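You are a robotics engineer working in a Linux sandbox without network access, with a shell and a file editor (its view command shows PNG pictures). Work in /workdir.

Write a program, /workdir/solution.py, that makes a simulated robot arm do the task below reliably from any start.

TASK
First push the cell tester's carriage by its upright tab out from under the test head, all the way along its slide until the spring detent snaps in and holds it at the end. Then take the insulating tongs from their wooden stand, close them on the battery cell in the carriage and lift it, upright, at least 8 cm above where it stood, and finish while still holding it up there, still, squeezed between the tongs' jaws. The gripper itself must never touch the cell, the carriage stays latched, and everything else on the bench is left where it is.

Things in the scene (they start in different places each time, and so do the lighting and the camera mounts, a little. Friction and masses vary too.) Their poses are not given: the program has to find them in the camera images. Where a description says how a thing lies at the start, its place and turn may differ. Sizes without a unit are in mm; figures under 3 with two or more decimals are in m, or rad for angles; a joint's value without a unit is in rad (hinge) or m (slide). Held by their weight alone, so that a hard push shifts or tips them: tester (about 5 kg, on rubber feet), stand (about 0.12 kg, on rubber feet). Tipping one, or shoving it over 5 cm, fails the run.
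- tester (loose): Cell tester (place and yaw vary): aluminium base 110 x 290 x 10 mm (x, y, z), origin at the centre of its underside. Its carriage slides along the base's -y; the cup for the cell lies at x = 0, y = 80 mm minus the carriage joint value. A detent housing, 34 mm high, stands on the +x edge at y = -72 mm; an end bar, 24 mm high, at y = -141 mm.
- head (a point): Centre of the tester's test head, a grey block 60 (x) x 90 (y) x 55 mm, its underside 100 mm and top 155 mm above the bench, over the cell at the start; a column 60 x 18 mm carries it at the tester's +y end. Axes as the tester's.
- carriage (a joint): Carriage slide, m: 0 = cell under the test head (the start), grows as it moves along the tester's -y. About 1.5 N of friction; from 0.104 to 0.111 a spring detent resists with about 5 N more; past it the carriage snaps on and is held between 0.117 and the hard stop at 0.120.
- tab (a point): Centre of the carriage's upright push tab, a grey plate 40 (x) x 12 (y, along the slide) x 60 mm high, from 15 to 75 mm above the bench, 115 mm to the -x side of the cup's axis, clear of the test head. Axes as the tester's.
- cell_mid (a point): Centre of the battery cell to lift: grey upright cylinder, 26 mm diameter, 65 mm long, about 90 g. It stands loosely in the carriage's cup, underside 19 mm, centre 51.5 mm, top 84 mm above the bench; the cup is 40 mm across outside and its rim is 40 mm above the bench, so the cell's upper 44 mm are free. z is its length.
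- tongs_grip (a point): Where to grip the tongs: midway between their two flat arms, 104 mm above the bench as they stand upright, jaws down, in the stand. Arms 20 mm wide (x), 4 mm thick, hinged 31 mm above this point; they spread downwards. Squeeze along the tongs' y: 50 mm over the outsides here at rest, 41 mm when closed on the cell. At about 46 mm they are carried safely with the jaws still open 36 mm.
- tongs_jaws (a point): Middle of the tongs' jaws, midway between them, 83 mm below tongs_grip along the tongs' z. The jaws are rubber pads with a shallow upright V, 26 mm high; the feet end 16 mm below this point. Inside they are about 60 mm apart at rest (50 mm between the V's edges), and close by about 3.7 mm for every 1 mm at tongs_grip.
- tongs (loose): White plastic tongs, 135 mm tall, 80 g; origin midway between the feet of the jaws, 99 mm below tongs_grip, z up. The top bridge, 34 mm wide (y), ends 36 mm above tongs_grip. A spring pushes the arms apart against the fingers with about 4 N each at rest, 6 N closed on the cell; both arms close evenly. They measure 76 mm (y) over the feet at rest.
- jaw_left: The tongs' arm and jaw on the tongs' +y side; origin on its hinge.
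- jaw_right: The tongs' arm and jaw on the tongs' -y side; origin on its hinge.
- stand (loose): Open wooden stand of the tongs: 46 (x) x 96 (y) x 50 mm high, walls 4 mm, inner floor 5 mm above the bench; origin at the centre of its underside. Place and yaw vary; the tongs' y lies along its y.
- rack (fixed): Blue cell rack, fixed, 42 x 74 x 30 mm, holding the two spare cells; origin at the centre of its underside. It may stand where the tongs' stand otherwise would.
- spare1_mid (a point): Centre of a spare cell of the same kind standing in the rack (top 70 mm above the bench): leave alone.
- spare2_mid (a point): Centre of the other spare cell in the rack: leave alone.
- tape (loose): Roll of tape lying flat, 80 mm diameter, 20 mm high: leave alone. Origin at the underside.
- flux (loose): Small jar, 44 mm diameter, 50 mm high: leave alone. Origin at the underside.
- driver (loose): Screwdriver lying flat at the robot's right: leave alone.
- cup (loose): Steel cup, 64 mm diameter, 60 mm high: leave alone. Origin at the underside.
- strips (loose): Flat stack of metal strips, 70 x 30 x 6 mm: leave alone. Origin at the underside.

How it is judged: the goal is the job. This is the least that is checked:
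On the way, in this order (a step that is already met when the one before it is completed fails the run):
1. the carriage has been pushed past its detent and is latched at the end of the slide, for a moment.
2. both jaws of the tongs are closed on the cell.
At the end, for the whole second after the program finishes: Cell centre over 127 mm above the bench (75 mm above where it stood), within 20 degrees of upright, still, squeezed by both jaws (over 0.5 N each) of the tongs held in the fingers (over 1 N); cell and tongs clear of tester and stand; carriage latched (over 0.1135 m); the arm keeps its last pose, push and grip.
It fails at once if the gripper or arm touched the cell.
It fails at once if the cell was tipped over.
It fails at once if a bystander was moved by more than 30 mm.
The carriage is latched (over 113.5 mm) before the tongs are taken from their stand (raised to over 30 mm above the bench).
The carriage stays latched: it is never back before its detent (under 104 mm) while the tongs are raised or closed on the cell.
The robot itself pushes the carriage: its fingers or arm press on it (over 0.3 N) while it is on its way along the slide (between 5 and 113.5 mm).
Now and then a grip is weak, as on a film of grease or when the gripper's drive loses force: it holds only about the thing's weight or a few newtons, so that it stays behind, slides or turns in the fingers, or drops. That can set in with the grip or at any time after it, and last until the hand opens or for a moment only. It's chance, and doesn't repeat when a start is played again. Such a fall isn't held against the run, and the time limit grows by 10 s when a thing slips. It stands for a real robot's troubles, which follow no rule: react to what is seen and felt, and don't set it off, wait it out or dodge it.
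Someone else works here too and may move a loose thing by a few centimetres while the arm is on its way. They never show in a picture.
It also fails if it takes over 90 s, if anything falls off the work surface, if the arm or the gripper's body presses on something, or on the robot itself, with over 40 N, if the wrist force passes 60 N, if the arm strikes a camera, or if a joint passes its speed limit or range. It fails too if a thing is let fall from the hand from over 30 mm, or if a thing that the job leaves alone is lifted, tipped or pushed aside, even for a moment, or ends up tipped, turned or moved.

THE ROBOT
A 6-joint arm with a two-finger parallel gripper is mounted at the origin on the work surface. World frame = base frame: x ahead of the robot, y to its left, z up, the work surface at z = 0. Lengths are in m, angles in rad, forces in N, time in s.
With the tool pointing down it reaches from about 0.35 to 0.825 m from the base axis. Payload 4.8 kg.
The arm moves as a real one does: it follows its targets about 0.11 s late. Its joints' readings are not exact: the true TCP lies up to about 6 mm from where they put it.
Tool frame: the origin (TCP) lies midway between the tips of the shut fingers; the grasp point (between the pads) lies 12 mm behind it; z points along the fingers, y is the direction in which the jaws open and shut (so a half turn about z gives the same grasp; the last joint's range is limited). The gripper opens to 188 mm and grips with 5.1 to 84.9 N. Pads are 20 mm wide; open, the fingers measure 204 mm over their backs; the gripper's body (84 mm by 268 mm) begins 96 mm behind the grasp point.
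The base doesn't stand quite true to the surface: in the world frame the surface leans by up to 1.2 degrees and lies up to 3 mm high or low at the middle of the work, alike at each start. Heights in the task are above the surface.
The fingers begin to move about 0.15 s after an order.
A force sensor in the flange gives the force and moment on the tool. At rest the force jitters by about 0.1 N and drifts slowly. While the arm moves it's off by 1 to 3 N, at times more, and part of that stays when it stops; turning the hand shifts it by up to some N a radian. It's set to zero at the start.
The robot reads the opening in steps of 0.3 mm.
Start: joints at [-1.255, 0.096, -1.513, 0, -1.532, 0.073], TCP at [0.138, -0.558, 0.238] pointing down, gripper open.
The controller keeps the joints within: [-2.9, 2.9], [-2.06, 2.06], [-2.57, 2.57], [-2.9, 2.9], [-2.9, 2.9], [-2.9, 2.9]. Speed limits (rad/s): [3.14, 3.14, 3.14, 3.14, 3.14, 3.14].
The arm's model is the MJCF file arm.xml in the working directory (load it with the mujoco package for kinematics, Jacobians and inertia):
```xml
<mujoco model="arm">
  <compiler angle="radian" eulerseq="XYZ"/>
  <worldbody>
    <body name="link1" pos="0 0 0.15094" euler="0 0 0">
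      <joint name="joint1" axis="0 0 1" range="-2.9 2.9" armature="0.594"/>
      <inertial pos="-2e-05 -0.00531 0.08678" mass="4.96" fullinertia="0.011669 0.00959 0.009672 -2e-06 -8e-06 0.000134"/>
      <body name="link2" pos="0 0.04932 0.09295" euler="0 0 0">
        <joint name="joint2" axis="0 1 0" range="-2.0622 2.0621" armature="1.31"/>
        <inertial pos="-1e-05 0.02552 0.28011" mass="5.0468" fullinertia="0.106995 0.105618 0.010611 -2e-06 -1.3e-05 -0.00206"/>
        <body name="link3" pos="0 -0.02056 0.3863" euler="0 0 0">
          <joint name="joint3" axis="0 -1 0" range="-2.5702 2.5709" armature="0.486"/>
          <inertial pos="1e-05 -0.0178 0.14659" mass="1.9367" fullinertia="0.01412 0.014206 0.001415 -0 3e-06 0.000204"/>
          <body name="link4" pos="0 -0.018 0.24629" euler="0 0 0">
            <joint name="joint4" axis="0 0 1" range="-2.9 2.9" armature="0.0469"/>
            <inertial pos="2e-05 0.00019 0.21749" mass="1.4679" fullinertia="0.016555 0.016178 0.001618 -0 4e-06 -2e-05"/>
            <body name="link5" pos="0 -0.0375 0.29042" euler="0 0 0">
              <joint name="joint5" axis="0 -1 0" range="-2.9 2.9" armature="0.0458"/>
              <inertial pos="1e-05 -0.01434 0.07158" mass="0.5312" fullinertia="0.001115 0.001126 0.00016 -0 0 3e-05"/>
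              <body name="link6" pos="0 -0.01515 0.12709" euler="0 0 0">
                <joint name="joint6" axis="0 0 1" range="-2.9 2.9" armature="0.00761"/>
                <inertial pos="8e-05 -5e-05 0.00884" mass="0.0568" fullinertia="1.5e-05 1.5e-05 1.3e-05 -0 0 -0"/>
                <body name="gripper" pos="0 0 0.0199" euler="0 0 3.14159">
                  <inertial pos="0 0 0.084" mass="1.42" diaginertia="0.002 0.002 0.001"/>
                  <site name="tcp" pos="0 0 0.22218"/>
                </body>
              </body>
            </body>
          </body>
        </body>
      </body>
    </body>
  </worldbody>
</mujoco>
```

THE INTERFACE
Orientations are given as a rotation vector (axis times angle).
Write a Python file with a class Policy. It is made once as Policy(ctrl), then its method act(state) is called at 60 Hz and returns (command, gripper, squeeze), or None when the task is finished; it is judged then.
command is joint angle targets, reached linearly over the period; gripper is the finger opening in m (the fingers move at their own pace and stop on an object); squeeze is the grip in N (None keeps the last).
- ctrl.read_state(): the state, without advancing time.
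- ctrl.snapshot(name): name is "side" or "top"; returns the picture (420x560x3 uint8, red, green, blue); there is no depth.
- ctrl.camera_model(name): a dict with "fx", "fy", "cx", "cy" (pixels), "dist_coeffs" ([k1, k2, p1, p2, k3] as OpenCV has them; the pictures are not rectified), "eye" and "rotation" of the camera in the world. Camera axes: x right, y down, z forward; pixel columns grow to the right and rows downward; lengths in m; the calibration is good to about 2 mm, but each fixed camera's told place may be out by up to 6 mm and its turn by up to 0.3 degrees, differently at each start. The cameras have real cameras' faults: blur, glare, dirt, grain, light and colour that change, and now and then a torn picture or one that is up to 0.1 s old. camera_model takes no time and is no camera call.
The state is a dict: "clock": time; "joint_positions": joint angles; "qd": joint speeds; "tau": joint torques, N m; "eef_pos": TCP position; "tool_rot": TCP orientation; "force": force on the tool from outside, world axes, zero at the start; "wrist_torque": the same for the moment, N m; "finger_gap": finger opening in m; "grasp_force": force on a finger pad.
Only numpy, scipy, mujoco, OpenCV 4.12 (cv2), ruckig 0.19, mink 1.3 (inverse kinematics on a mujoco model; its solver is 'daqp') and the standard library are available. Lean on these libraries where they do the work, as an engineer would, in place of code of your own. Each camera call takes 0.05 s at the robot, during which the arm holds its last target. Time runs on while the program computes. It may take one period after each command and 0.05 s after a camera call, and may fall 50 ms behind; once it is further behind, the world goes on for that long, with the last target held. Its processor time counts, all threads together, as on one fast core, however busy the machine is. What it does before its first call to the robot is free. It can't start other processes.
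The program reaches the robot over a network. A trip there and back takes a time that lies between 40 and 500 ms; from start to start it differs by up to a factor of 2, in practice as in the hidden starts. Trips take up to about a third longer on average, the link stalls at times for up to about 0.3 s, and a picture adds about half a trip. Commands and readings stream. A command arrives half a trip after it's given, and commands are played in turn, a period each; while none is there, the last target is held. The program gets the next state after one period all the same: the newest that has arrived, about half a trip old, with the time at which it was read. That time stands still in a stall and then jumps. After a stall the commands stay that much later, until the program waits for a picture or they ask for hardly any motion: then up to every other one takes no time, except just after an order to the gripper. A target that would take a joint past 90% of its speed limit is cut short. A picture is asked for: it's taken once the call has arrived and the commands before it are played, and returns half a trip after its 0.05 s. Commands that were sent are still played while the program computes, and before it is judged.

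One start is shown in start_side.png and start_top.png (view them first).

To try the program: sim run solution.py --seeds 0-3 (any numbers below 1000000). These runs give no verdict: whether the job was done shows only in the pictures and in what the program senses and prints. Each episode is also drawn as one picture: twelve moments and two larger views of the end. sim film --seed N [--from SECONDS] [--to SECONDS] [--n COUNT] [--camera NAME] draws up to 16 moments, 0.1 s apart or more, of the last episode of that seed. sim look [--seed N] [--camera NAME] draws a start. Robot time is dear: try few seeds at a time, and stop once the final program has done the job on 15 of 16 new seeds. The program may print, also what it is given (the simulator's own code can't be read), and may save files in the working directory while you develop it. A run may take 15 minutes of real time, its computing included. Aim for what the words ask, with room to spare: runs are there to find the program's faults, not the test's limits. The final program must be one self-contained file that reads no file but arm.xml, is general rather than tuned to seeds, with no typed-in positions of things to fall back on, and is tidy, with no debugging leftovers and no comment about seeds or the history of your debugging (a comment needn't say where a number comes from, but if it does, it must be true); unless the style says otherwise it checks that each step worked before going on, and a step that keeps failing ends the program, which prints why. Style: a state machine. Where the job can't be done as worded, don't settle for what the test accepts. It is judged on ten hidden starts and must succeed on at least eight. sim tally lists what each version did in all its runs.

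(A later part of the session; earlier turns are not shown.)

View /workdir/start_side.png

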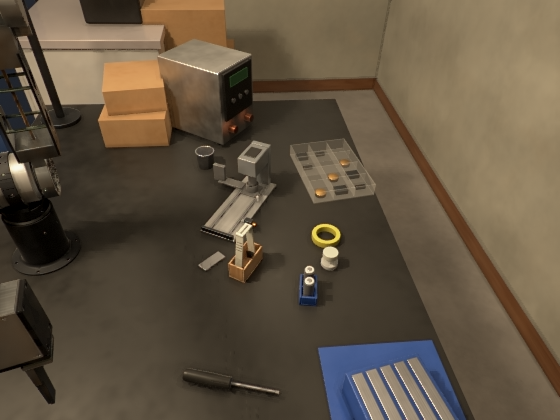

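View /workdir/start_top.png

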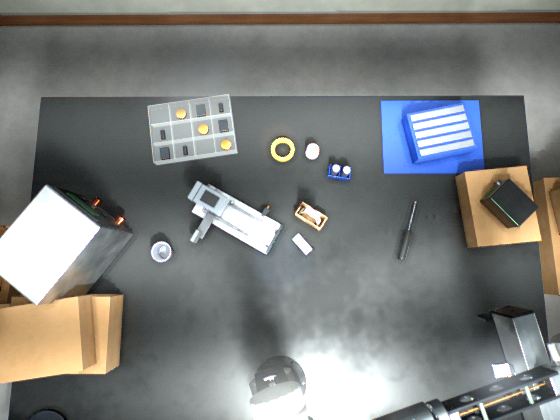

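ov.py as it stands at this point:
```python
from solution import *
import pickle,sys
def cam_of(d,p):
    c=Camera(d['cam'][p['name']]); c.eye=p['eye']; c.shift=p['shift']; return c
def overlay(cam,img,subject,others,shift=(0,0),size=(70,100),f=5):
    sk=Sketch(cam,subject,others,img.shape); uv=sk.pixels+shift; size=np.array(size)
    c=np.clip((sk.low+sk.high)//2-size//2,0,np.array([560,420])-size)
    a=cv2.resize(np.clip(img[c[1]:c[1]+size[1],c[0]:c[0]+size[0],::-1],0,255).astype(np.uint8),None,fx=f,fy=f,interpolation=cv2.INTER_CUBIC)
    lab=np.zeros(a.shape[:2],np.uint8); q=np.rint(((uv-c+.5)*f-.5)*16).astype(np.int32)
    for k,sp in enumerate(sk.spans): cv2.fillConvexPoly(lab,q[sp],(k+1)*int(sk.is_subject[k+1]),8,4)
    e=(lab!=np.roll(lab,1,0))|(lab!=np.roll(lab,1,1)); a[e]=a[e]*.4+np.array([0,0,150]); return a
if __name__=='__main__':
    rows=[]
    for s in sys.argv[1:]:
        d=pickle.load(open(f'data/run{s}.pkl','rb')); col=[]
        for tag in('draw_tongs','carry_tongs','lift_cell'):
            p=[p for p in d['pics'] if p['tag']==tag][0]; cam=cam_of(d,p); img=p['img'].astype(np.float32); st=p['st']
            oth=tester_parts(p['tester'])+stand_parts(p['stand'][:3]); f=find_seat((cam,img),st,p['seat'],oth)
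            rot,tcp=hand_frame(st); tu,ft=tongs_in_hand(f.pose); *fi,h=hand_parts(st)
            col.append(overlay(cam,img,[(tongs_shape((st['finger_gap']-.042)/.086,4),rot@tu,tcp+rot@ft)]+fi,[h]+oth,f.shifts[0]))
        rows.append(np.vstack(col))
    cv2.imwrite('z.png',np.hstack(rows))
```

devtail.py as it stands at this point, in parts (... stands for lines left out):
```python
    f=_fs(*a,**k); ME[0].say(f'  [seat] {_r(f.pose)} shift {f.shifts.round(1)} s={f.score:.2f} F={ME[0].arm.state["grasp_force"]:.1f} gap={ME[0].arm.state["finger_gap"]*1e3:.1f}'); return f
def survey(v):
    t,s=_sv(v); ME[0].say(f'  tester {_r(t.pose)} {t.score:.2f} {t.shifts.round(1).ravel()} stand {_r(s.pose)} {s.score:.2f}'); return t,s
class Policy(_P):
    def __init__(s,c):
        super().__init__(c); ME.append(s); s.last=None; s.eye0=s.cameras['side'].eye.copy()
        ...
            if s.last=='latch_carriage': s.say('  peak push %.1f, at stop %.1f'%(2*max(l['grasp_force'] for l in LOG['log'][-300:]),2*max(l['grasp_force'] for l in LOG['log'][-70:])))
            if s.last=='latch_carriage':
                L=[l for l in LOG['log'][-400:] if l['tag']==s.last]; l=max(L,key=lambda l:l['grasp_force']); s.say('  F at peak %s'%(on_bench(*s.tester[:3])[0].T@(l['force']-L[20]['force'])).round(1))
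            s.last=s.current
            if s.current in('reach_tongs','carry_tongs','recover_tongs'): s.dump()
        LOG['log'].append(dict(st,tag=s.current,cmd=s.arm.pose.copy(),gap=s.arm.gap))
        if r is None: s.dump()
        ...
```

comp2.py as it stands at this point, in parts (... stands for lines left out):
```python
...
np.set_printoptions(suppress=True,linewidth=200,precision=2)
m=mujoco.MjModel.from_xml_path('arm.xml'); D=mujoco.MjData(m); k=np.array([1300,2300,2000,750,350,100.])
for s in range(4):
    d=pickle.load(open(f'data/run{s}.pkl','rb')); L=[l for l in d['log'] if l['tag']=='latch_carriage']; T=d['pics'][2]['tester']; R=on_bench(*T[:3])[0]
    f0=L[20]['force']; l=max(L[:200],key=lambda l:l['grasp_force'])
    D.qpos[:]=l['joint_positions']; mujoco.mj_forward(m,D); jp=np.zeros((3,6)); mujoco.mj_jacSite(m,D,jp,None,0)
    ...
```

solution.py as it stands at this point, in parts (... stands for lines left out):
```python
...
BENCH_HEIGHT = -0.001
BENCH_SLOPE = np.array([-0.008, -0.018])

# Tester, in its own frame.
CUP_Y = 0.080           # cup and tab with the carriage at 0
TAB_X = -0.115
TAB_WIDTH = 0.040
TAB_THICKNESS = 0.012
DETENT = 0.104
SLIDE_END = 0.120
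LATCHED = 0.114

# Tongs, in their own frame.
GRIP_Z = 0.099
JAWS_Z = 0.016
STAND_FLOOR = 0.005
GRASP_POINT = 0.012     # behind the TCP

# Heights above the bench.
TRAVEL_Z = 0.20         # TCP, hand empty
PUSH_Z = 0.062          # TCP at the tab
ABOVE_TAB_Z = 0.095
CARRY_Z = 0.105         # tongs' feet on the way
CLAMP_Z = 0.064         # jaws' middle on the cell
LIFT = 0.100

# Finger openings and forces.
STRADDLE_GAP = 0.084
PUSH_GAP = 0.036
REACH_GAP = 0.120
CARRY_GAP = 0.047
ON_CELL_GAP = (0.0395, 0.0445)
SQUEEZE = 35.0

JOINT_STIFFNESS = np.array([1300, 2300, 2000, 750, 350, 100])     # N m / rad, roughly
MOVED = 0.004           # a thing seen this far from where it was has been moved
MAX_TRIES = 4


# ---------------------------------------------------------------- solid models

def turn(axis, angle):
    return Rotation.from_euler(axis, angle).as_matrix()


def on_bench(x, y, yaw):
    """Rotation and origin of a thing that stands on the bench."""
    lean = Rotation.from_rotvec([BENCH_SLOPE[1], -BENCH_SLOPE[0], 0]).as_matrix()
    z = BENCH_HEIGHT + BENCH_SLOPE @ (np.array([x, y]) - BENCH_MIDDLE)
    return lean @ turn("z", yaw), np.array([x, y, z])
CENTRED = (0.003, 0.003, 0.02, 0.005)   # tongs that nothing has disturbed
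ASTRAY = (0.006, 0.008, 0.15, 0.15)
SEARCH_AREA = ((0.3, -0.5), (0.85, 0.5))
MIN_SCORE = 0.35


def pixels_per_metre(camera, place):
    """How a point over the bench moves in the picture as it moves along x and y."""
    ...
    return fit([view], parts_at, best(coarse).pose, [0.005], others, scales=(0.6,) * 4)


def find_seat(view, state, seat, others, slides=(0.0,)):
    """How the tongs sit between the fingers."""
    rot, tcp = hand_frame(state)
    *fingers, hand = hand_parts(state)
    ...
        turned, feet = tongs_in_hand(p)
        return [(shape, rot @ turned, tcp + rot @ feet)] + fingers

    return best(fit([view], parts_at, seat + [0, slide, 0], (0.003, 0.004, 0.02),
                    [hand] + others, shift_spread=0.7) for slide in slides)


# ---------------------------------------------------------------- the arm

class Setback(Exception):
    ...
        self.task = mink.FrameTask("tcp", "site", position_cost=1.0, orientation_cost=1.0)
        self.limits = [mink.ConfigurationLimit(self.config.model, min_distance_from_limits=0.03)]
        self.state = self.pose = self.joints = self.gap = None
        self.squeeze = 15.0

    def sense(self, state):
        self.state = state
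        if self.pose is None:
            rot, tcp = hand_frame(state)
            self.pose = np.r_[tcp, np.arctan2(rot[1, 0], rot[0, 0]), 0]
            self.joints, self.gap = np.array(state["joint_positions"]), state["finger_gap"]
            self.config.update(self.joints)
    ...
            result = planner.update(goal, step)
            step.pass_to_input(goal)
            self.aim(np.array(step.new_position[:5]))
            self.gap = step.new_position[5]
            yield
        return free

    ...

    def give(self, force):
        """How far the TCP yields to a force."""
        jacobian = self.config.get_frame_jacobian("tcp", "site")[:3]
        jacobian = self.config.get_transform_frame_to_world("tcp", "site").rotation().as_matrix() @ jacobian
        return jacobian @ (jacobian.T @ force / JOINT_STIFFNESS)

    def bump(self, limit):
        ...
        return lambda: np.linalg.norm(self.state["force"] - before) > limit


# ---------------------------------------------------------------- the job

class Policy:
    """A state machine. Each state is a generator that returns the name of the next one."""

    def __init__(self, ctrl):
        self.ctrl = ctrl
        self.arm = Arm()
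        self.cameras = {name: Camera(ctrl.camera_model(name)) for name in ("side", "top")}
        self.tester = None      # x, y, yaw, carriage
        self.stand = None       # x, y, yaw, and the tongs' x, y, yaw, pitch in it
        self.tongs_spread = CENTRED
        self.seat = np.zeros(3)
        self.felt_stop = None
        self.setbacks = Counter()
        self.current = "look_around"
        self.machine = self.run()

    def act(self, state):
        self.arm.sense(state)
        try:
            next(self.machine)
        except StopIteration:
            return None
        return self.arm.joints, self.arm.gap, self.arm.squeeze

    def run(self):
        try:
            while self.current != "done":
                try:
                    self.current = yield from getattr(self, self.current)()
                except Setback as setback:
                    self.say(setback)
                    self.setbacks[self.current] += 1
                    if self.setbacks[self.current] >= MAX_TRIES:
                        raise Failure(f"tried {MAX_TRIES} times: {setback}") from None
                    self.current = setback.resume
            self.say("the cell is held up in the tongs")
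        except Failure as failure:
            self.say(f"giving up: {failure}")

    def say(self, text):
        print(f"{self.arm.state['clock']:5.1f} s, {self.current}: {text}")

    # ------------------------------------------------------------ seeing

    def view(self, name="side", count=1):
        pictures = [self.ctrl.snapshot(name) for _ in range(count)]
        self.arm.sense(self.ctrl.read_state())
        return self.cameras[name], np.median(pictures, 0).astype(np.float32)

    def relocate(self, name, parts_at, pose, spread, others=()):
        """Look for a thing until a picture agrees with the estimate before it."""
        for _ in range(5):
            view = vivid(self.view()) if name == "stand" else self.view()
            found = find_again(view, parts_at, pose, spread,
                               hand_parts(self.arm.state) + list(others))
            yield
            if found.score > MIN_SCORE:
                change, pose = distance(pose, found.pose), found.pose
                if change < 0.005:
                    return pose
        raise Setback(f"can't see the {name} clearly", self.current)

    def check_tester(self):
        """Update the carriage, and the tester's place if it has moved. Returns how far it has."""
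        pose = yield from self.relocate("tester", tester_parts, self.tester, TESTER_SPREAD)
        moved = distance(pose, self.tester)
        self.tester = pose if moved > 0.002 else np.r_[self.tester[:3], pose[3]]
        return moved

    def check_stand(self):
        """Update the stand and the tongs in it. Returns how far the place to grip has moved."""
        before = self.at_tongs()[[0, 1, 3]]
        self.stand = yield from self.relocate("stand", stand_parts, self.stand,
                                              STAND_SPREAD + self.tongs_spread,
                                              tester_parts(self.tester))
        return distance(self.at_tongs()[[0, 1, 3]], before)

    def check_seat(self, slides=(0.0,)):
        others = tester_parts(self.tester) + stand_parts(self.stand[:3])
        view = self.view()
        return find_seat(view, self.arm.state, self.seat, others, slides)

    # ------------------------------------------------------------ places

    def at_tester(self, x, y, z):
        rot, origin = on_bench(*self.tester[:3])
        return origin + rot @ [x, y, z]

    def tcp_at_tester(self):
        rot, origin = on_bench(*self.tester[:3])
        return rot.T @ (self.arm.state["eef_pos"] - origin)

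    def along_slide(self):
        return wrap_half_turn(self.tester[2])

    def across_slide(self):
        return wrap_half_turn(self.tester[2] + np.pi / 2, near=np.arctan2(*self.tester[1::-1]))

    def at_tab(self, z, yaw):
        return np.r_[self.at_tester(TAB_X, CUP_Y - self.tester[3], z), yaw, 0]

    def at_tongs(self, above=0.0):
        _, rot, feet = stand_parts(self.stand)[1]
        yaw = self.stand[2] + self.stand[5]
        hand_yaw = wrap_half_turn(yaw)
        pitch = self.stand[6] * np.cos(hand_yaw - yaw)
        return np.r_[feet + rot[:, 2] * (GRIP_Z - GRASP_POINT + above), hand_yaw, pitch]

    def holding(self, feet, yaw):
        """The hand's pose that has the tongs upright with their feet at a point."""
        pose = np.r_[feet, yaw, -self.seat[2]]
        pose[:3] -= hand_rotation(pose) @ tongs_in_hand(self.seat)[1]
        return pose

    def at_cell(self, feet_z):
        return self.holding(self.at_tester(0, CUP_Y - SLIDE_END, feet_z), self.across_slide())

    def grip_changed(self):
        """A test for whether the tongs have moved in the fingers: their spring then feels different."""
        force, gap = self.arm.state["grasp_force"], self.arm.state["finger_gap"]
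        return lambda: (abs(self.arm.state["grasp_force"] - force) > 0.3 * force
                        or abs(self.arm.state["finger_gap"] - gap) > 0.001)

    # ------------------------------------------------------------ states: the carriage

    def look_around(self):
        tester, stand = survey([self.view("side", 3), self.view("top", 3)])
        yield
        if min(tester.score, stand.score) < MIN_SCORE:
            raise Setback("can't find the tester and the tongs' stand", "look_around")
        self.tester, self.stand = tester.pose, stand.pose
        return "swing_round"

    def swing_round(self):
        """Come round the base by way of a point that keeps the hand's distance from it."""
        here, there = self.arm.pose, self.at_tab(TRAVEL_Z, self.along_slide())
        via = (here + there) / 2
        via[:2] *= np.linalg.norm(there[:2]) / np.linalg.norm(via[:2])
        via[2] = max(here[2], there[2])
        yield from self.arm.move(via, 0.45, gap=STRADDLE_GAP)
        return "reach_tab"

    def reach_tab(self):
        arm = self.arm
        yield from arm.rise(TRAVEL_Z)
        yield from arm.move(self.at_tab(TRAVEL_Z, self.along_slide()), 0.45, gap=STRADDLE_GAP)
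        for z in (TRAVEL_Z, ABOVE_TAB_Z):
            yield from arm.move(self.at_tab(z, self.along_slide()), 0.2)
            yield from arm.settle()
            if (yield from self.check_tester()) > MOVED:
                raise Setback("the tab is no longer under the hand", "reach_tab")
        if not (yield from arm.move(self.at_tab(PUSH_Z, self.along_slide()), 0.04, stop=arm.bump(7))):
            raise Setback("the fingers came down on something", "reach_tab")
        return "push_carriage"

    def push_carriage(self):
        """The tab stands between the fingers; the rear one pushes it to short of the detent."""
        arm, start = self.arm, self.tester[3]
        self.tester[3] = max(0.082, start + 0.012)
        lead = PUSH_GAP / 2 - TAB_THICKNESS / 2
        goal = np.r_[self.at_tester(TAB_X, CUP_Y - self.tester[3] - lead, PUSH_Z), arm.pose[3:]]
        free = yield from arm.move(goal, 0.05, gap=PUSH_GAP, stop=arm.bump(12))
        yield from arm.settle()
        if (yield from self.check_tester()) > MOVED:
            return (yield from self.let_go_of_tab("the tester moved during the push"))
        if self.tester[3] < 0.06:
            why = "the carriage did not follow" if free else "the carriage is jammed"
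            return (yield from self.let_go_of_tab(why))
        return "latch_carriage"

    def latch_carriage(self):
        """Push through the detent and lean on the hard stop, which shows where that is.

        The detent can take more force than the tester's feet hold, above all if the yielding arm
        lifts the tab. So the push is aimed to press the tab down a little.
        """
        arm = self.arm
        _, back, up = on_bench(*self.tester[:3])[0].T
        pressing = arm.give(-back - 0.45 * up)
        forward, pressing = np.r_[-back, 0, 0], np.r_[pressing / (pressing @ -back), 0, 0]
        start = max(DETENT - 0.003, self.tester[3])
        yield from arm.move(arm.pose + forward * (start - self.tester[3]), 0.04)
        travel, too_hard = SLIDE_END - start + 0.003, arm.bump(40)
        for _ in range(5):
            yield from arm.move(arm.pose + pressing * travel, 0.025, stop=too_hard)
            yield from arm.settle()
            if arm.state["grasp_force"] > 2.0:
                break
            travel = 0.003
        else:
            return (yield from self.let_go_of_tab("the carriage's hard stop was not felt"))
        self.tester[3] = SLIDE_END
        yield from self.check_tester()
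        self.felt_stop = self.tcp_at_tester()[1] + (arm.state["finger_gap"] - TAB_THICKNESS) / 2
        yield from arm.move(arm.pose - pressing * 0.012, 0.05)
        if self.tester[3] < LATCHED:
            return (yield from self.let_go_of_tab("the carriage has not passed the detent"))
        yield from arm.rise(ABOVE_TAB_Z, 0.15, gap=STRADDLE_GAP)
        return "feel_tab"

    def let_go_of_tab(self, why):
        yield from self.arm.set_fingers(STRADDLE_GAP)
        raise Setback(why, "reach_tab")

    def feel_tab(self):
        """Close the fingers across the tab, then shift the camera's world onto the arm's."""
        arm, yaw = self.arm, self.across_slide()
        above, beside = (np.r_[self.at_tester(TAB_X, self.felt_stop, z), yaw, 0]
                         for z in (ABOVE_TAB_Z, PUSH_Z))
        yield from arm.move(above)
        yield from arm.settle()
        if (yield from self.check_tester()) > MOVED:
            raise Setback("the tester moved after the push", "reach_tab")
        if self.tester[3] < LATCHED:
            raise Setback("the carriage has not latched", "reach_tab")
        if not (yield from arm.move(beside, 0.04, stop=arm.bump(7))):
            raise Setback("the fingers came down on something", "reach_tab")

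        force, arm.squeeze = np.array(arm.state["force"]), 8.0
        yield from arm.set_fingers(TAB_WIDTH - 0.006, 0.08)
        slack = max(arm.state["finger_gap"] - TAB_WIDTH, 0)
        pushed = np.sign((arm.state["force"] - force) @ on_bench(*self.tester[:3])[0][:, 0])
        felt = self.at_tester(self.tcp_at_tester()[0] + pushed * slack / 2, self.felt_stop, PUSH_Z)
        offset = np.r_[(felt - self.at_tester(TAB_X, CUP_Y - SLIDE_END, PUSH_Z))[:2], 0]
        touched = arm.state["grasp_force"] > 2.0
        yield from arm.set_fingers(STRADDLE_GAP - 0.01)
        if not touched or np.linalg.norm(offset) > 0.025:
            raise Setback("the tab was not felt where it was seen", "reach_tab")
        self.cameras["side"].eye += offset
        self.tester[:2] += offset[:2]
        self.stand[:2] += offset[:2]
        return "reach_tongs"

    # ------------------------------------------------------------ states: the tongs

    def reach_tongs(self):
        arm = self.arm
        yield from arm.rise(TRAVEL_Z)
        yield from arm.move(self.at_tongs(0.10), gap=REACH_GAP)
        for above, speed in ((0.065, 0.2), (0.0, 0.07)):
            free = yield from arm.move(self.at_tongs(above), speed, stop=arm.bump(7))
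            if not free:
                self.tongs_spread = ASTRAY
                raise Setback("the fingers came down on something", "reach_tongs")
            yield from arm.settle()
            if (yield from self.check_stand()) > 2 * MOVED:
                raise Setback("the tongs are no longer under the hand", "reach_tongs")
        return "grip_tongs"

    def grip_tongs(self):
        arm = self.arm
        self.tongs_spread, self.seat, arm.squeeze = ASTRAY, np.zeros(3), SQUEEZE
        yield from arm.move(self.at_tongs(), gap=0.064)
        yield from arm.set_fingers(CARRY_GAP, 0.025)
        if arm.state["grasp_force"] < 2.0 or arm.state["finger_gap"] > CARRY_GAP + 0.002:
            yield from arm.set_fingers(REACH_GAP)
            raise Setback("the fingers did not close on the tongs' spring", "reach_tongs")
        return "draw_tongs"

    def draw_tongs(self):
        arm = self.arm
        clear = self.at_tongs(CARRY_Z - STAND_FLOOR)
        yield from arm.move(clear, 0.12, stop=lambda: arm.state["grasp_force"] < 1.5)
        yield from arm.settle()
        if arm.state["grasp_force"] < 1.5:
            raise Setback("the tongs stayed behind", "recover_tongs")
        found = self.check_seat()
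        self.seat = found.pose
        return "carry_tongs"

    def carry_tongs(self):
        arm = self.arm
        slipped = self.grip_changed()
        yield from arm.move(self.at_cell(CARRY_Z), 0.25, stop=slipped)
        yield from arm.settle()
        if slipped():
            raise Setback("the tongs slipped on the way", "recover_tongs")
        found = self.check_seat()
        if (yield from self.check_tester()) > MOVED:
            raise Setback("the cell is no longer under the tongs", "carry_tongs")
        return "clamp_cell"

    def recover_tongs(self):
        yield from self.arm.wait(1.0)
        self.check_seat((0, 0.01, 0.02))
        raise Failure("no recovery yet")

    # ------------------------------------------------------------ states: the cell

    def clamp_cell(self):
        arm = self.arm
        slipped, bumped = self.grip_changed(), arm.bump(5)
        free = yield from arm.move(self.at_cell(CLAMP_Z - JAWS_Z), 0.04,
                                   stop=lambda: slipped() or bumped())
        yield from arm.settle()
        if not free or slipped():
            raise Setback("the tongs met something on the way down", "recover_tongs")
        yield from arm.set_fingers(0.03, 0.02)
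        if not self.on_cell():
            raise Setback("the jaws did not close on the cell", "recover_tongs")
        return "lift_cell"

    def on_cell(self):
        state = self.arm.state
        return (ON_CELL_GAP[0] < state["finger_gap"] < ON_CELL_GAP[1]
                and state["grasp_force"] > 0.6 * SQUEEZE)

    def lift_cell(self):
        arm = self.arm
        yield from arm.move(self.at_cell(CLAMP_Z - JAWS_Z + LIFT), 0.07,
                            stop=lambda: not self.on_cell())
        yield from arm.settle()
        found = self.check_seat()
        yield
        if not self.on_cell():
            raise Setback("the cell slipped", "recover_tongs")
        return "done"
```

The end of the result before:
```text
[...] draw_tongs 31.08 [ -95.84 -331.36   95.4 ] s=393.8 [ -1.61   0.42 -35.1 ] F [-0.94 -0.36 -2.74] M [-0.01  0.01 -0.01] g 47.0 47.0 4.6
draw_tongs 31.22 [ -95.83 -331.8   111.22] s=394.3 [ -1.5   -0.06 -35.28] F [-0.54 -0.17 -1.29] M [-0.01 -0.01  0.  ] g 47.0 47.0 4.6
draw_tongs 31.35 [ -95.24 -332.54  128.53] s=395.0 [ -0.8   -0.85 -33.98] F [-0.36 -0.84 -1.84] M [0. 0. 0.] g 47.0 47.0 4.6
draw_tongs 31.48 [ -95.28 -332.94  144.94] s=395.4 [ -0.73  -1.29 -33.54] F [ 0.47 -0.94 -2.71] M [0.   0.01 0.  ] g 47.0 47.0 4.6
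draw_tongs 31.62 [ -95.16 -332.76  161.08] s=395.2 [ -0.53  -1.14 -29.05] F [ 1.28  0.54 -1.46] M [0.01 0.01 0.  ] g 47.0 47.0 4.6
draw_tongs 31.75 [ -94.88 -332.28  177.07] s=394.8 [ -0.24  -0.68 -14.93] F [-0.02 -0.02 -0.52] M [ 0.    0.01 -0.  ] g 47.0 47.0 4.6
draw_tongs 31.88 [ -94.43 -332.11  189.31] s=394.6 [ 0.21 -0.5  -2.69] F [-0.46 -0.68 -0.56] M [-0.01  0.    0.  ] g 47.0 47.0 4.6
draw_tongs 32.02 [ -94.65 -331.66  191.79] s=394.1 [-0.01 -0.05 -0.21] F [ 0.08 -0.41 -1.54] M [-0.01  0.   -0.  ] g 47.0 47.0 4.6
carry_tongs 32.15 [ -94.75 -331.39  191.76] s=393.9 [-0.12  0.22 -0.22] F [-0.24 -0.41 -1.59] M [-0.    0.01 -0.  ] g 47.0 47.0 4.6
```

```bash
cd /workdir; python - <<'E'
t=open('solution.py').read()
def rep(a,b,c=1):
    global t
    assert a in t,a
    t=t.replace(a,b)
a=t.index("# Tester, in its own frame."); b=t.index("# ---------------------------------------------------------------- solid models")
t=t[:a]+'''# Tester, in its own frame.
CUP_Y = 0.080           # cup and tab with the carriage at 0
TAB_X = -0.115
TAB_WIDTH = 0.040
TAB_THICKNESS = 0.012
CELL_TOP = 0.084
# Places of the carriage on its slide.
SHORT_OF_DETENT = 0.078
DETENT = 0.104
LATCHED = 0.114
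SLIDE_END = 0.120

GRIP_Z = 0.099          # above the tongs' feet
STAND_FLOOR = 0.005
GRASP_POINT = 0.012     # behind the TCP

# Heights of the TCP above the bench.
TRAVEL_Z = 0.200
ABOVE_TAB_Z = 0.095
PUSH_Z = 0.062
# Heights of the tongs' feet above the bench.
CARRY_Z = 0.105
CLAMP_Z = 0.048
ON_CARRIAGE_Z = 0.014   # standing round the cup
TRIAL_LIFT = 0.014      # leaves the cell in the cup
LIFT = 0.097

# Finger openings.
STRADDLE_GAP = 0.084
PUSH_GAP = 0.036
REACH_GAP = 0.120
FREE_GAP = 0.066        # just off the tongs
PAST_CUP_GAP = 0.050    # the jaws clear the cup
CARRY_GAP = 0.047
ON_CELL_GAP = (0.0395, 0.0440)
SHUT_GAP = 0.030

SQUEEZE = 45.0
TOUCH = 2.0             # N on a pad
JOINT_STIFFNESS = np.array([1300, 2300, 2000, 750, 350, 100])     # N m / rad, roughly
MOVED = 0.004           # a thing seen this far from where it was has been moved
MAX_TRIES = 4


'''+t[b:]
rep('''def find_seat(view, state, seat, others, slides=(0.0,)):
    """How the tongs sit between the fingers."""''','''def find_seat(view, state, seat, others, slipped):
    """How the tongs sit between the fingers: near `seat`, or far from it if they have slipped."""''')
a=t.index("    return best(fit([view], parts_at, seat + [0, slide, 0]"); b=t.index("# ---------------------------------------------------------------- the arm")
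t=t[:a]+'''    def fit_from(change, spread):
        return fit([view], parts_at, seat + change, spread, [hand] + others, shift_spread=0.7)

    near = fit_from(0, (0.003, 0.004, 0.02))
    if not slipped:
        return near
    changes = ((0, 0.008, 0), (0, 0.016, 0), (0, 0.024, 0), (0, 0, 0.15), (0, 0, -0.15))
    far = best(fit_from(change, (0.003, 0.004, 0.1)) for change in changes)
    return far if far.score > near.score + 0.06 else near


'''+t[b:]
rep('''        self.squeeze = 15.0

    def sense(self, state):
        self.state = state
''','''        self.squeeze = 15.0
        self.pad_forces = []

    def sense(self, state):
        self.state = state
        self.pad_forces.append(state["grasp_force"])
''')
rep('''            self.gap = step.new_position[5]
''','''            if gap is not None:
                self.gap = step.new_position[5]
''')
rep('''        jacobian = self.config.get_frame_jacobian("tcp", "site")[:3]
        jacobian = self.config.get_transform_frame_to_world("tcp", "site").rotation().as_matrix() @ jacobian
''','''        tool = self.config.get_transform_frame_to_world("tcp", "site").rotation().as_matrix()
        jacobian = tool @ self.config.get_frame_jacobian("tcp", "site")[:3]
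''')
a=t.index("# ---------------------------------------------------------------- the job")
t=t[:a]+'''# ---------------------------------------------------------------- the job

class Policy:
    """A state machine. Each state is a generator that returns the name of the next one.

    look_around > swing_round > reach_tab > push_carriage > latch_carriage > feel_tab
      > reach_tongs > grip_tongs > draw_tongs > carry_tongs > lower_tongs > clamp_cell
      > lift_cell > done

    A state whose check fails raises a Setback, which leads to an earlier state or to one of
    put_tongs_back, return_tongs, seek_tongs and regrip_at_cell.
    """

    def __init__(self, ctrl):
        self.ctrl = ctrl
        self.arm = Arm()
        self.cameras = {name: Camera(ctrl.camera_model(name)) for name in ("side", "top")}
        self.tester = None      # x, y, yaw, carriage
        self.stand = None       # x, y, yaw, and the tongs' x, y, yaw, pitch in it
        self.tongs_spread = CENTRED
        self.seat = np.zeros(3)
        self.felt_stop = None   # the tab at the hard stop, as the arm felt it
        self.setbacks = Counter()
        self.current = "look_around"
        self.machine = self.run()

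    def act(self, state):
        self.arm.sense(state)
        try:
            next(self.machine)
        except StopIteration:
            return None
        return self.arm.joints, self.arm.gap, self.arm.squeeze

    def run(self):
        try:
            while self.current != "done":
                try:
                    self.current = yield from getattr(self, self.current)()
                except Setback as setback:
                    self.say(setback)
                    self.setbacks[self.current] += 1
                    if self.setbacks[self.current] >= MAX_TRIES:
                        raise Failure(f"this step has failed {MAX_TRIES} times") from None
                    self.current = setback.resume
            self.say("the carriage is latched and the cell is held up in the tongs")
        except Failure as failure:
            self.say(f"giving up: {failure}")

    def say(self, text):
        print(f"{self.arm.state['clock']:5.1f} s, {self.current}: {text}")

    # ------------------------------------------------------------ seeing

    def view(self, name="side", count=1):
        pictures = [self.ctrl.snapshot(name) for _ in range(count)]
        self.arm.sense(self.ctrl.read_state())
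        return self.cameras[name], np.median(pictures, 0).astype(np.float32)

    def relocate(self, look, parts_at, pose, spread, others):
        """Look for a thing until a picture agrees with the estimate before it; None if none does."""
        for _ in range(4):
            view = look()
            found = find_again(view, parts_at, pose, spread, hand_parts(self.arm.state) + others)
            yield
            if found.score > MIN_SCORE:
                change, pose = distance(pose, found.pose), found.pose
                if change < 0.005:
                    return pose, view
        return None, None

    def check_tester(self, resume="reach_tab"):
        """Update the carriage, and the tester's place if it has moved. Returns how far it has."""
        pose, view = yield from self.relocate(self.view, tester_parts, self.tester,
                                              TESTER_SPREAD, [])
        if pose is None:
            raise Setback("can't see the tester clearly", resume)
        carriage = find_carriage(view, pose, hand_parts(self.arm.state)).pose
        moved = distance(pose, self.tester)
        self.tester = np.r_[(pose if moved > 0.002 else self.tester)[:3], carriage]
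        return moved

    def check_stand(self, resume, with_tongs=True):
        """Update the stand and the tongs in it. Returns how far the place to grip has moved."""
        before = self.at_tongs()[[0, 1, 3]]
        n = 7 if with_tongs else 3
        pose, _ = yield from self.relocate(lambda: vivid(self.view()), stand_parts, self.stand[:n],
                                           (STAND_SPREAD + self.tongs_spread)[:n],
                                           tester_parts(self.tester))
        if pose is None:
            raise Setback("can't see the stand clearly", resume)
        self.stand = np.r_[pose, np.zeros(7 - n)]
        return distance(self.at_tongs()[[0, 1, 3]], before)

    def check_seat(self, slipped=False):
        """Update how the tongs sit in the fingers. Returns how far that has moved their jaws."""
        view, before = self.view(), tongs_in_hand(self.seat)[1]
        others = tester_parts(self.tester) + stand_parts(self.stand[:3])
        found = find_seat(view, self.arm.state, self.seat, others, slipped)
        yield
        if found.score > MIN_SCORE:
            self.seat = found.pose
        return np.linalg.norm(tongs_in_hand(self.seat)[1] - before)

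    # ------------------------------------------------------------ feeling

    def touching(self):
        return self.arm.state["grasp_force"] > TOUCH

    def on_cell(self):
        state = self.arm.state
        return (ON_CELL_GAP[0] < state["finger_gap"] < ON_CELL_GAP[1]
                and state["grasp_force"] > 0.5 * SQUEEZE)

    def well_seated(self):
        return bool(np.all(np.abs(self.seat) < (0.008, 0.009, 0.15)))

    def slip_test(self, tolerance):
        """A test for whether the open tongs have moved: their spring then presses differently."""
        force = self.arm.state["grasp_force"]
        return lambda: abs(self.arm.state["grasp_force"] - force) > tolerance * force

    # ------------------------------------------------------------ places

    def at_tester(self, x, y, z):
        rot, origin = on_bench(*self.tester[:3])
        return origin + rot @ [x, y, z]

    def in_tester(self, point):
        rot, origin = on_bench(*self.tester[:3])
        return rot.T @ (point - origin)

    def along_slide(self):
        return wrap_half_turn(self.tester[2])

    def at_tab(self, z, lead=0.0):
        place = self.at_tester(TAB_X, CUP_Y - self.tester[3] - lead, z)
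        return np.r_[place, self.along_slide(), 0]

    def at_tongs(self, above=0.0):
        _, rot, feet = stand_parts(self.stand)[1]
        yaw = self.stand[2] + self.stand[5]
        hand_yaw = wrap_half_turn(yaw)
        pitch = self.stand[6] * np.cos(hand_yaw - yaw)
        return np.r_[feet + rot[:, 2] * (GRIP_Z - GRASP_POINT + above), hand_yaw, pitch]

    def holding(self, feet, yaw):
        """The hand's pose that has the tongs upright with their feet at a point."""
        pose = np.r_[feet, yaw, -self.seat[2]]
        pose[:3] -= hand_rotation(pose) @ tongs_in_hand(self.seat)[1]
        return pose

    def at_cell(self, feet_z):
        return self.holding(self.at_tester(0, CUP_Y - SLIDE_END, feet_z), self.along_slide())

    def at_stand(self, feet_z):
        rot, origin = on_bench(*self.stand[:3])
        return self.holding(origin + rot[:, 2] * feet_z, wrap_half_turn(self.stand[2]))

    # ------------------------------------------------------------ states: the carriage

    def look_around(self):
        tester, stand = survey([self.view("side", 3), self.view("top", 3)])
        yield
        if min(tester.score, stand.score) < MIN_SCORE:
            raise Setback("can't find the tester and the tongs' stand", "look_around")
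        self.tester, self.stand = tester.pose, stand.pose
        return "swing_round"

    def swing_round(self):
        """Come round the base by way of a point that keeps the hand's distance from it."""
        here, there = self.arm.pose, self.at_tab(TRAVEL_Z)
        via = (here + there) / 2
        via[:2] *= np.linalg.norm(there[:2]) / np.linalg.norm(via[:2])
        via[2] = max(here[2], there[2])
        yield from self.arm.move(via, 0.45, gap=STRADDLE_GAP)
        return "reach_tab"

    def reach_tab(self):
        """Come down with a finger on either side of the tab."""
        arm = self.arm
        yield from arm.move(arm.pose, gap=STRADDLE_GAP)
        yield from arm.rise(TRAVEL_Z)
        for z, speed in ((TRAVEL_Z, 0.45), (ABOVE_TAB_Z, 0.2)):
            yield from arm.move(self.at_tab(z), speed)
            yield from arm.settle()
            if (yield from self.check_tester()) > MOVED:
                raise Setback("the tester has been moved", "reach_tab")
        if not (yield from arm.move(self.at_tab(PUSH_Z), 0.04, stop=arm.bump(7))):
            raise Setback("the fingers came down on something", "reach_tab")
        return "push_carriage"

    def push_carriage(self):
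        """Push with the rear finger to short of the detent, and see how far that was."""
        arm = self.arm
        self.tester[3] = max(self.tester[3], SHORT_OF_DETENT)
        lead = (PUSH_GAP - TAB_THICKNESS) / 2
        yield from arm.move(self.at_tab(PUSH_Z, lead), 0.05, gap=PUSH_GAP, stop=arm.bump(12))
        yield from arm.settle()
        if (yield from self.check_tester()) > MOVED:
            raise Setback("the tester moved during the push", "reach_tab")
        if self.tester[3] < SHORT_OF_DETENT - 0.022:
            raise Setback("the carriage did not follow the finger", "reach_tab")
        return "latch_carriage"

    def latch_carriage(self):
        """Push through the detent and lean on the hard stop, which shows where that is.

        The detent can take more force than the tester's feet hold if the yielding arm lifts the
        tab, so the push is aimed to press the tab down a little.
        """
        arm = self.arm
        _, back, up = on_bench(*self.tester[:3])[0].T
        pressing = arm.give(-back - 0.45 * up)
        forward, pressing = np.r_[-back, 0, 0], np.r_[pressing / (pressing @ -back), 0, 0]
        start, first_reading = max(DETENT - 0.003, self.tester[3]), len(arm.pad_forces)
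        yield from arm.move(arm.pose + forward * (start - self.tester[3]), 0.04)
        travel, too_hard = SLIDE_END - start + 0.003, arm.bump(36)
        for _ in range(6):
            yield from arm.move(arm.pose + pressing * travel, 0.025, stop=too_hard)
            yield from arm.settle()
            travel = 0.003
            if not self.touching():
                continue
            forces = np.array(arm.pad_forces[first_reading:])
            snapped = np.max(np.maximum.accumulate(forces) - forces) > TOUCH
            self.tester[3] = SLIDE_END if snapped else LATCHED
            yield from self.check_tester()
            if snapped or self.tester[3] > LATCHED:
                break
            if too_hard():
                raise Setback("the carriage is stuck at the detent", "reach_tab")
        else:
            raise Setback("the carriage's hard stop was not reached", "reach_tab")
        self.tester[3] = SLIDE_END
        self.felt_stop = arm.state["eef_pos"] + back * (arm.state["finger_gap"] - TAB_THICKNESS) / 2
        yield from arm.move(arm.pose - pressing * 0.012, 0.05)
        yield from arm.rise(ABOVE_TAB_Z, 0.15, gap=STRADDLE_GAP)
        return "feel_tab"

    def feel_tab(self):
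        """Close the fingers across the tab, then shift the camera's world onto the arm's."""
        arm = self.arm
        yaw = wrap_half_turn(self.tester[2] + np.pi / 2, near=np.arctan2(*self.felt_stop[1::-1]))
        above, beside = (np.r_[self.at_tester(TAB_X, self.in_tester(self.felt_stop)[1], z), yaw, 0]
                         for z in (ABOVE_TAB_Z, PUSH_Z))
        yield from arm.move(above)
        yield from arm.settle()
        if (yield from self.check_tester()) > MOVED:
            raise Setback("the tester moved after the push", "reach_tab")
        if self.tester[3] < LATCHED:
            raise Setback("the carriage has not latched", "reach_tab")
        if not (yield from arm.move(beside, 0.04, stop=arm.bump(7))):
            raise Setback("the fingers came down on something", "reach_tab")

        force, arm.squeeze = np.array(arm.state["force"]), 8.0
        yield from arm.set_fingers(TAB_WIDTH - 0.006, 0.08)
        touched, slack = self.touching(), max(arm.state["finger_gap"] - TAB_WIDTH, 0)
        side = np.sign((arm.state["force"] - force) @ on_bench(*self.tester[:3])[0][:, 0])
        felt = self.at_tester(self.in_tester(arm.state["eef_pos"])[0] + side * slack / 2,
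                              self.in_tester(self.felt_stop)[1], PUSH_Z)
        offset = (felt - self.at_tester(TAB_X, CUP_Y - SLIDE_END, PUSH_Z))[:2]
        yield from arm.set_fingers(STRADDLE_GAP - 0.01)
        if not touched or np.linalg.norm(offset) > 0.03:
            raise Setback("the tab was not felt where it was seen", "reach_tab")
        for place in (self.cameras["side"].eye, self.tester, self.stand):
            place[:2] += offset
        return "reach_tongs"

    # ------------------------------------------------------------ states: the tongs

    def reach_tongs(self):
        arm = self.arm
        yield from arm.rise(TRAVEL_Z)
        yield from arm.move(self.at_tongs(0.10), gap=REACH_GAP)
        for above, speed in ((0.065, 0.2), (0.0, 0.07)):
            if not (yield from arm.move(self.at_tongs(above), speed, stop=arm.bump(7))):
                self.tongs_spread = ASTRAY
                raise Setback("the fingers came down on something", "reach_tongs")
            yield from arm.settle()
            if (yield from self.check_stand("reach_tongs")) > 2 * MOVED:
                raise Setback("the tongs have been moved", "reach_tongs")
        return "grip_tongs"

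    def close_on_tongs(self):
        """Close to the opening for carrying. Returns whether the tongs' spring is felt there."""
        arm = self.arm
        self.seat, arm.squeeze = np.zeros(3), SQUEEZE
        yield from arm.set_fingers(CARRY_GAP, 0.025)
        return self.touching() and arm.state["finger_gap"] < CARRY_GAP + 0.002

    def grip_tongs(self):
        self.tongs_spread = ASTRAY
        yield from self.arm.move(self.at_tongs(), gap=FREE_GAP)
        if not (yield from self.close_on_tongs()):
            yield from self.arm.set_fingers(REACH_GAP)
            raise Setback("the fingers did not close on the tongs", "reach_tongs")
        return "draw_tongs"

    def draw_tongs(self):
        arm = self.arm
        yield from arm.move(self.at_tongs(0.012), 0.06)
        yield from arm.settle()
        slipped = self.slip_test(0.08)
        if self.touching():
            yield from arm.move(self.at_tongs(CARRY_Z - STAND_FLOOR), 0.12, stop=slipped)
            yield from arm.settle()
        if slipped() or not self.touching():
            raise Setback("the tongs slid in the fingers", "put_tongs_back")
        yield from self.check_seat()
        if not self.well_seated():
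            raise Setback("the tongs sit askew in the fingers", "put_tongs_back")
        return "carry_tongs"

    def carry_tongs(self):
        arm, slipped = self.arm, self.slip_test(0.06)

        def caught():
            """Pinch the tongs as soon as they slip."""
            if slipped():
                arm.gap = SHUT_GAP
            return arm.gap == SHUT_GAP

        yield from arm.move(self.at_cell(CARRY_Z), 0.3, stop=caught)
        if not caught():
            yield from arm.settle()
        if caught():
            raise Setback("the tongs slipped on the way", "return_tongs")
        if (yield from self.check_tester("carry_tongs")) > MOVED:
            raise Setback("the tester has been moved", "carry_tongs")
        yield from self.check_seat()
        if caught() or not self.well_seated():
            raise Setback("the tongs have shifted in the fingers", "return_tongs")
        return "lower_tongs"

    # ------------------------------------------------------------ states: the cell

    def lower_tongs(self):
        arm = self.arm
        slipped, bumped = self.slip_test(0.08), arm.bump(5)
        yield from arm.move(self.at_cell(CARRY_Z - 0.010), 0.08, stop=slipped)
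        if slipped():
            arm.gap = SHUT_GAP
            raise Setback("the tongs slipped over the cell", "return_tongs")
        free = yield from arm.move(self.at_cell(CLAMP_Z), 0.05, stop=lambda: slipped() or bumped())
        if bumped():
            yield from arm.move(self.at_cell(CARRY_Z), 0.08)
            yield from arm.settle()
            yield from self.check_seat(slipped=True)
            raise Setback("the tongs came down on something", "carry_tongs")
        if free:
            yield from arm.settle()
        if not free or slipped():
            raise Setback("the tongs slipped beside the cell", "regrip_at_cell")
        return "clamp_cell"

    def clamp_cell(self):
        yield from self.arm.set_fingers(SHUT_GAP, 0.03)
        if not self.on_cell():
            raise Setback("the jaws do not squeeze the cell", "regrip_at_cell")
        return "lift_cell"

    def lift_cell(self):
        """Lift a little and see that the tongs have come along; then the same for the whole way."""
        arm = self.arm
        for height in (TRIAL_LIFT, LIFT, LIFT):
            yield from arm.move(self.at_cell(CLAMP_Z + height), 0.10, stop=lambda: not self.on_cell())
            yield from arm.settle()
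            slid = (yield from self.check_seat(slipped=True)) > 0.007
            if not self.on_cell():
                raise Setback("the jaws have lost their grip on the cell", "regrip_at_cell")
            if height == LIFT and not slid:
                return "done"
            if slid and (height == TRIAL_LIFT or self.seat[1] > 0.020):
                break
        raise Setback("the tongs slide in the fingers", "regrip_at_cell")

    # ------------------------------------------------------------ states: after a slip

    def put_tongs_back(self):
        """From straight above the stand: go down again, where the tongs can stand, and let go."""
        arm = self.arm
        if self.touching():
            yield from arm.move(self.at_tongs(), 0.08, stop=arm.bump(12))
        yield from arm.set_fingers(FREE_GAP, 0.04)
        yield from arm.set_fingers(REACH_GAP)
        return "seek_tongs"

    def return_tongs(self):
        """Take the pinched tongs back to their stand, to grip them anew."""
        arm = self.arm
        yield from arm.set_fingers(SHUT_GAP)
        if not self.touching():
            return "seek_tongs"
        yield from arm.rise(TRAVEL_Z + 0.02, 0.15)
        yield from arm.move(self.at_stand(CARRY_Z + 0.02), 0.25)
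        yield from arm.settle()
        if not self.touching():
            return "seek_tongs"
        yield from self.check_seat(slipped=True)
        yield from self.check_stand("return_tongs", with_tongs=False)
        yield from arm.move(self.at_stand(0.070), 0.15)
        if not (yield from arm.move(self.at_stand(0.020), 0.04, stop=arm.bump(5))):
            raise Setback("the tongs do not go into the stand", "return_tongs")
        yield from arm.set_fingers(CARRY_GAP, 0.04)
        yield from arm.move(self.at_stand(STAND_FLOOR), 0.04, stop=arm.bump(12))
        yield from arm.set_fingers(FREE_GAP, 0.04)
        yield from arm.set_fingers(REACH_GAP)
        return "seek_tongs"

    def seek_tongs(self):
        """With the hand empty: see whether the tongs stand in their stand or round the cell."""
        arm = self.arm
        yield from arm.rise(TRAVEL_Z + 0.04, gap=REACH_GAP)
        yield from arm.settle()
        for _ in range(2):
            view = self.view()
            scenery = (hand_parts(arm.state) + tester_parts(self.tester)
                       + stand_parts(self.stand[:3]))
            in_stand = find_tongs(view, *stand_parts(self.stand)[1][1:], scenery)
            at_cell = find_tongs(view, on_bench(*self.tester[:3])[0],
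                                 self.at_tester(0, CUP_Y - SLIDE_END, ON_CARRIAGE_Z), scenery)
            yield
            if max(in_stand, at_cell) > TONGS_SCORE:
                return "reach_tongs" if in_stand > at_cell else "regrip_at_cell"
        raise Failure("the tongs have fallen over, and they can only be gripped upright")

    def regrip_at_cell(self):
        """Put the cell back, stand the tongs on the carriage round it, and grip them anew."""
        arm = self.arm
        if self.touching():
            if self.on_cell():
                yield from arm.move(self.at_cell(CLAMP_Z + TRIAL_LIFT), 0.05, stop=arm.bump(5))
                arm.squeeze = 12.0      # lets the cell slide in the jaws once it stands
                yield from arm.move(self.at_cell(CLAMP_Z), 0.03, stop=arm.bump(8))
            yield from arm.set_fingers(CARRY_GAP)
            yield from arm.move(self.at_cell(CLAMP_Z - 0.005), 0.06, stop=arm.bump(8))
            yield from arm.set_fingers(PAST_CUP_GAP)
            yield from arm.move(self.at_cell(ON_CARRIAGE_Z), 0.05, stop=arm.bump(8))
        yield from arm.set_fingers(STRADDLE_GAP, 0.06)
        self.seat = np.zeros(3)
        if arm.pose[2] > self.at_cell(ON_CARRIAGE_Z + 0.05)[2]:
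            yield from arm.move(self.at_cell(ON_CARRIAGE_Z + 0.07), 0.2)
        free = yield from arm.move(self.at_cell(ON_CARRIAGE_Z), 0.05, gap=FREE_GAP, stop=arm.bump(7))
        if not (free and (yield from self.close_on_tongs())):
            yield from arm.set_fingers(REACH_GAP)
            raise Setback("the tongs do not stand round the cell", "seek_tongs")
        yield from arm.move(self.at_cell(CLAMP_Z), 0.05, stop=arm.bump(8))
        yield from arm.settle()
        yield from self.check_seat(slipped=True)
        if not (self.touching() and self.well_seated()):
            raise Setback("the new grip is no better", "regrip_at_cell")
        yield from arm.move(self.at_cell(CLAMP_Z), 0.05)
        return "clamp_cell"
'''
rep('''def find_seat(''','''def find_tongs(view, rot, feet, others):
    """How well the picture shows the tongs standing about here."""
    def parts_at(p):
        return [(TONGS_AT_REST, rot @ turn("ZY", p[2:]), feet + rot @ [p[0], p[1], 0])]

    return best(fit([view], parts_at, (0, 0, 0, pitch), ASTRAY, others)
                for pitch in (-0.1, 0, 0.1)).score


def find_seat(''')
rep("MIN_SCORE = 0.35\n","MIN_SCORE = 0.35\nTONGS_SCORE = 0.5\n")
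rep("CELL_TOP = 0.084\n","")
open('solution.py','w').write(t)
t=open('devtail.py').read()
rep("class Policy(_P):","""_ft=find_tongs; _fc=find_carriage
def find_tongs(*a):
    f=_ft(*a); ME[0].say(f'  [tongs] {f:.2f}'); return f
def find_carriage(*a):
    f=_fc(*a); ME[0].say(f'  [carriage] {_r(f.pose)} {f.score:.2f}'); return f
class Policy(_P):""")
rep("'recover_tongs'","'return_tongs','regrip_at_cell','seek_tongs'")
rep("            s.last=s.current\n","            if s.current in('put_tongs_back','return_tongs','regrip_at_cell','seek_tongs'): s.say('  enter')\n            s.last=s.current\n")
open('devtail.py','w').write(t)
E
cat > t_tongs.py <<'E'
from ov import *
from multiprocessing import Pool
cv2.setNumThreads(1)
def job(s):
    d=pickle.load(open(f'data/run{s}.pkl','rb')); o=f'{s:2d}'
    for tag in('reach_tongs','carry_tongs'):
        p=[p for p in d['pics'] if p['tag']==tag][0]; v=(cam_of(d,p),p['img'].astype(np.float32)); T=p['tester']
        sc=hand_parts(p['st'])+tester_parts(T)+stand_parts(p['stand'][:3]); R,t=on_bench(*T[:3])
        o+=' | %s stand %.2f cell %.2f'%(tag,find_tongs(v,*stand_parts(p['stand'])[1][1:],sc),find_tongs(v,R,t+R@[0,-.04,.014],sc))
    return o
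with Pool(4) as P: print('\n'.join(P.map(job,[0,1,2,3,4,5,6,7,8,9,10,11,13])))
E
OMP_NUM_THREADS=1 OPENBLAS_NUM_THREADS=1 python t_tongs.py
```

```text
 0 | reach_tongs stand 0.86 cell 0.82 | carry_tongs stand 0.72 cell 0.54
 1 | reach_tongs stand 0.88 cell 0.00 | carry_tongs stand 0.67 cell 0.54
 2 | reach_tongs stand 0.81 cell 0.52 | carry_tongs stand 0.82 cell 0.55
 3 | reach_tongs stand 0.83 cell 0.54 | carry_tongs stand 0.83 cell 0.57
 4 | reach_tongs stand 0.76 cell 0.46 | carry_tongs stand 0.87 cell 0.37
 5 | reach_tongs stand 0.81 cell 0.00 | carry_tongs stand 0.63 cell 0.37
 6 | reach_tongs stand 0.87 cell 0.69 | carry_tongs stand 0.91 cell 0.45
 7 | reach_tongs stand 0.86 cell 0.57 | carry_tongs stand 0.87 cell 0.37
 8 | reach_tongs stand 0.80 cell 0.63 | carry_tongs stand 0.74 cell 0.54
 9 | reach_tongs stand 0.76 cell 0.43 | carry_tongs stand 0.85 cell 0.47
10 | reach_tongs stand 0.82 cell 0.63 | carry_tongs stand 0.80 cell 0.56
11 | reach_tongs stand 0.67 cell 0.76 | carry_tongs stand 0.84 cell 0.49
13 | reach_tongs stand 0.78 cell 0.34 | carry_tongs stand 0.88 cell 0.52
```

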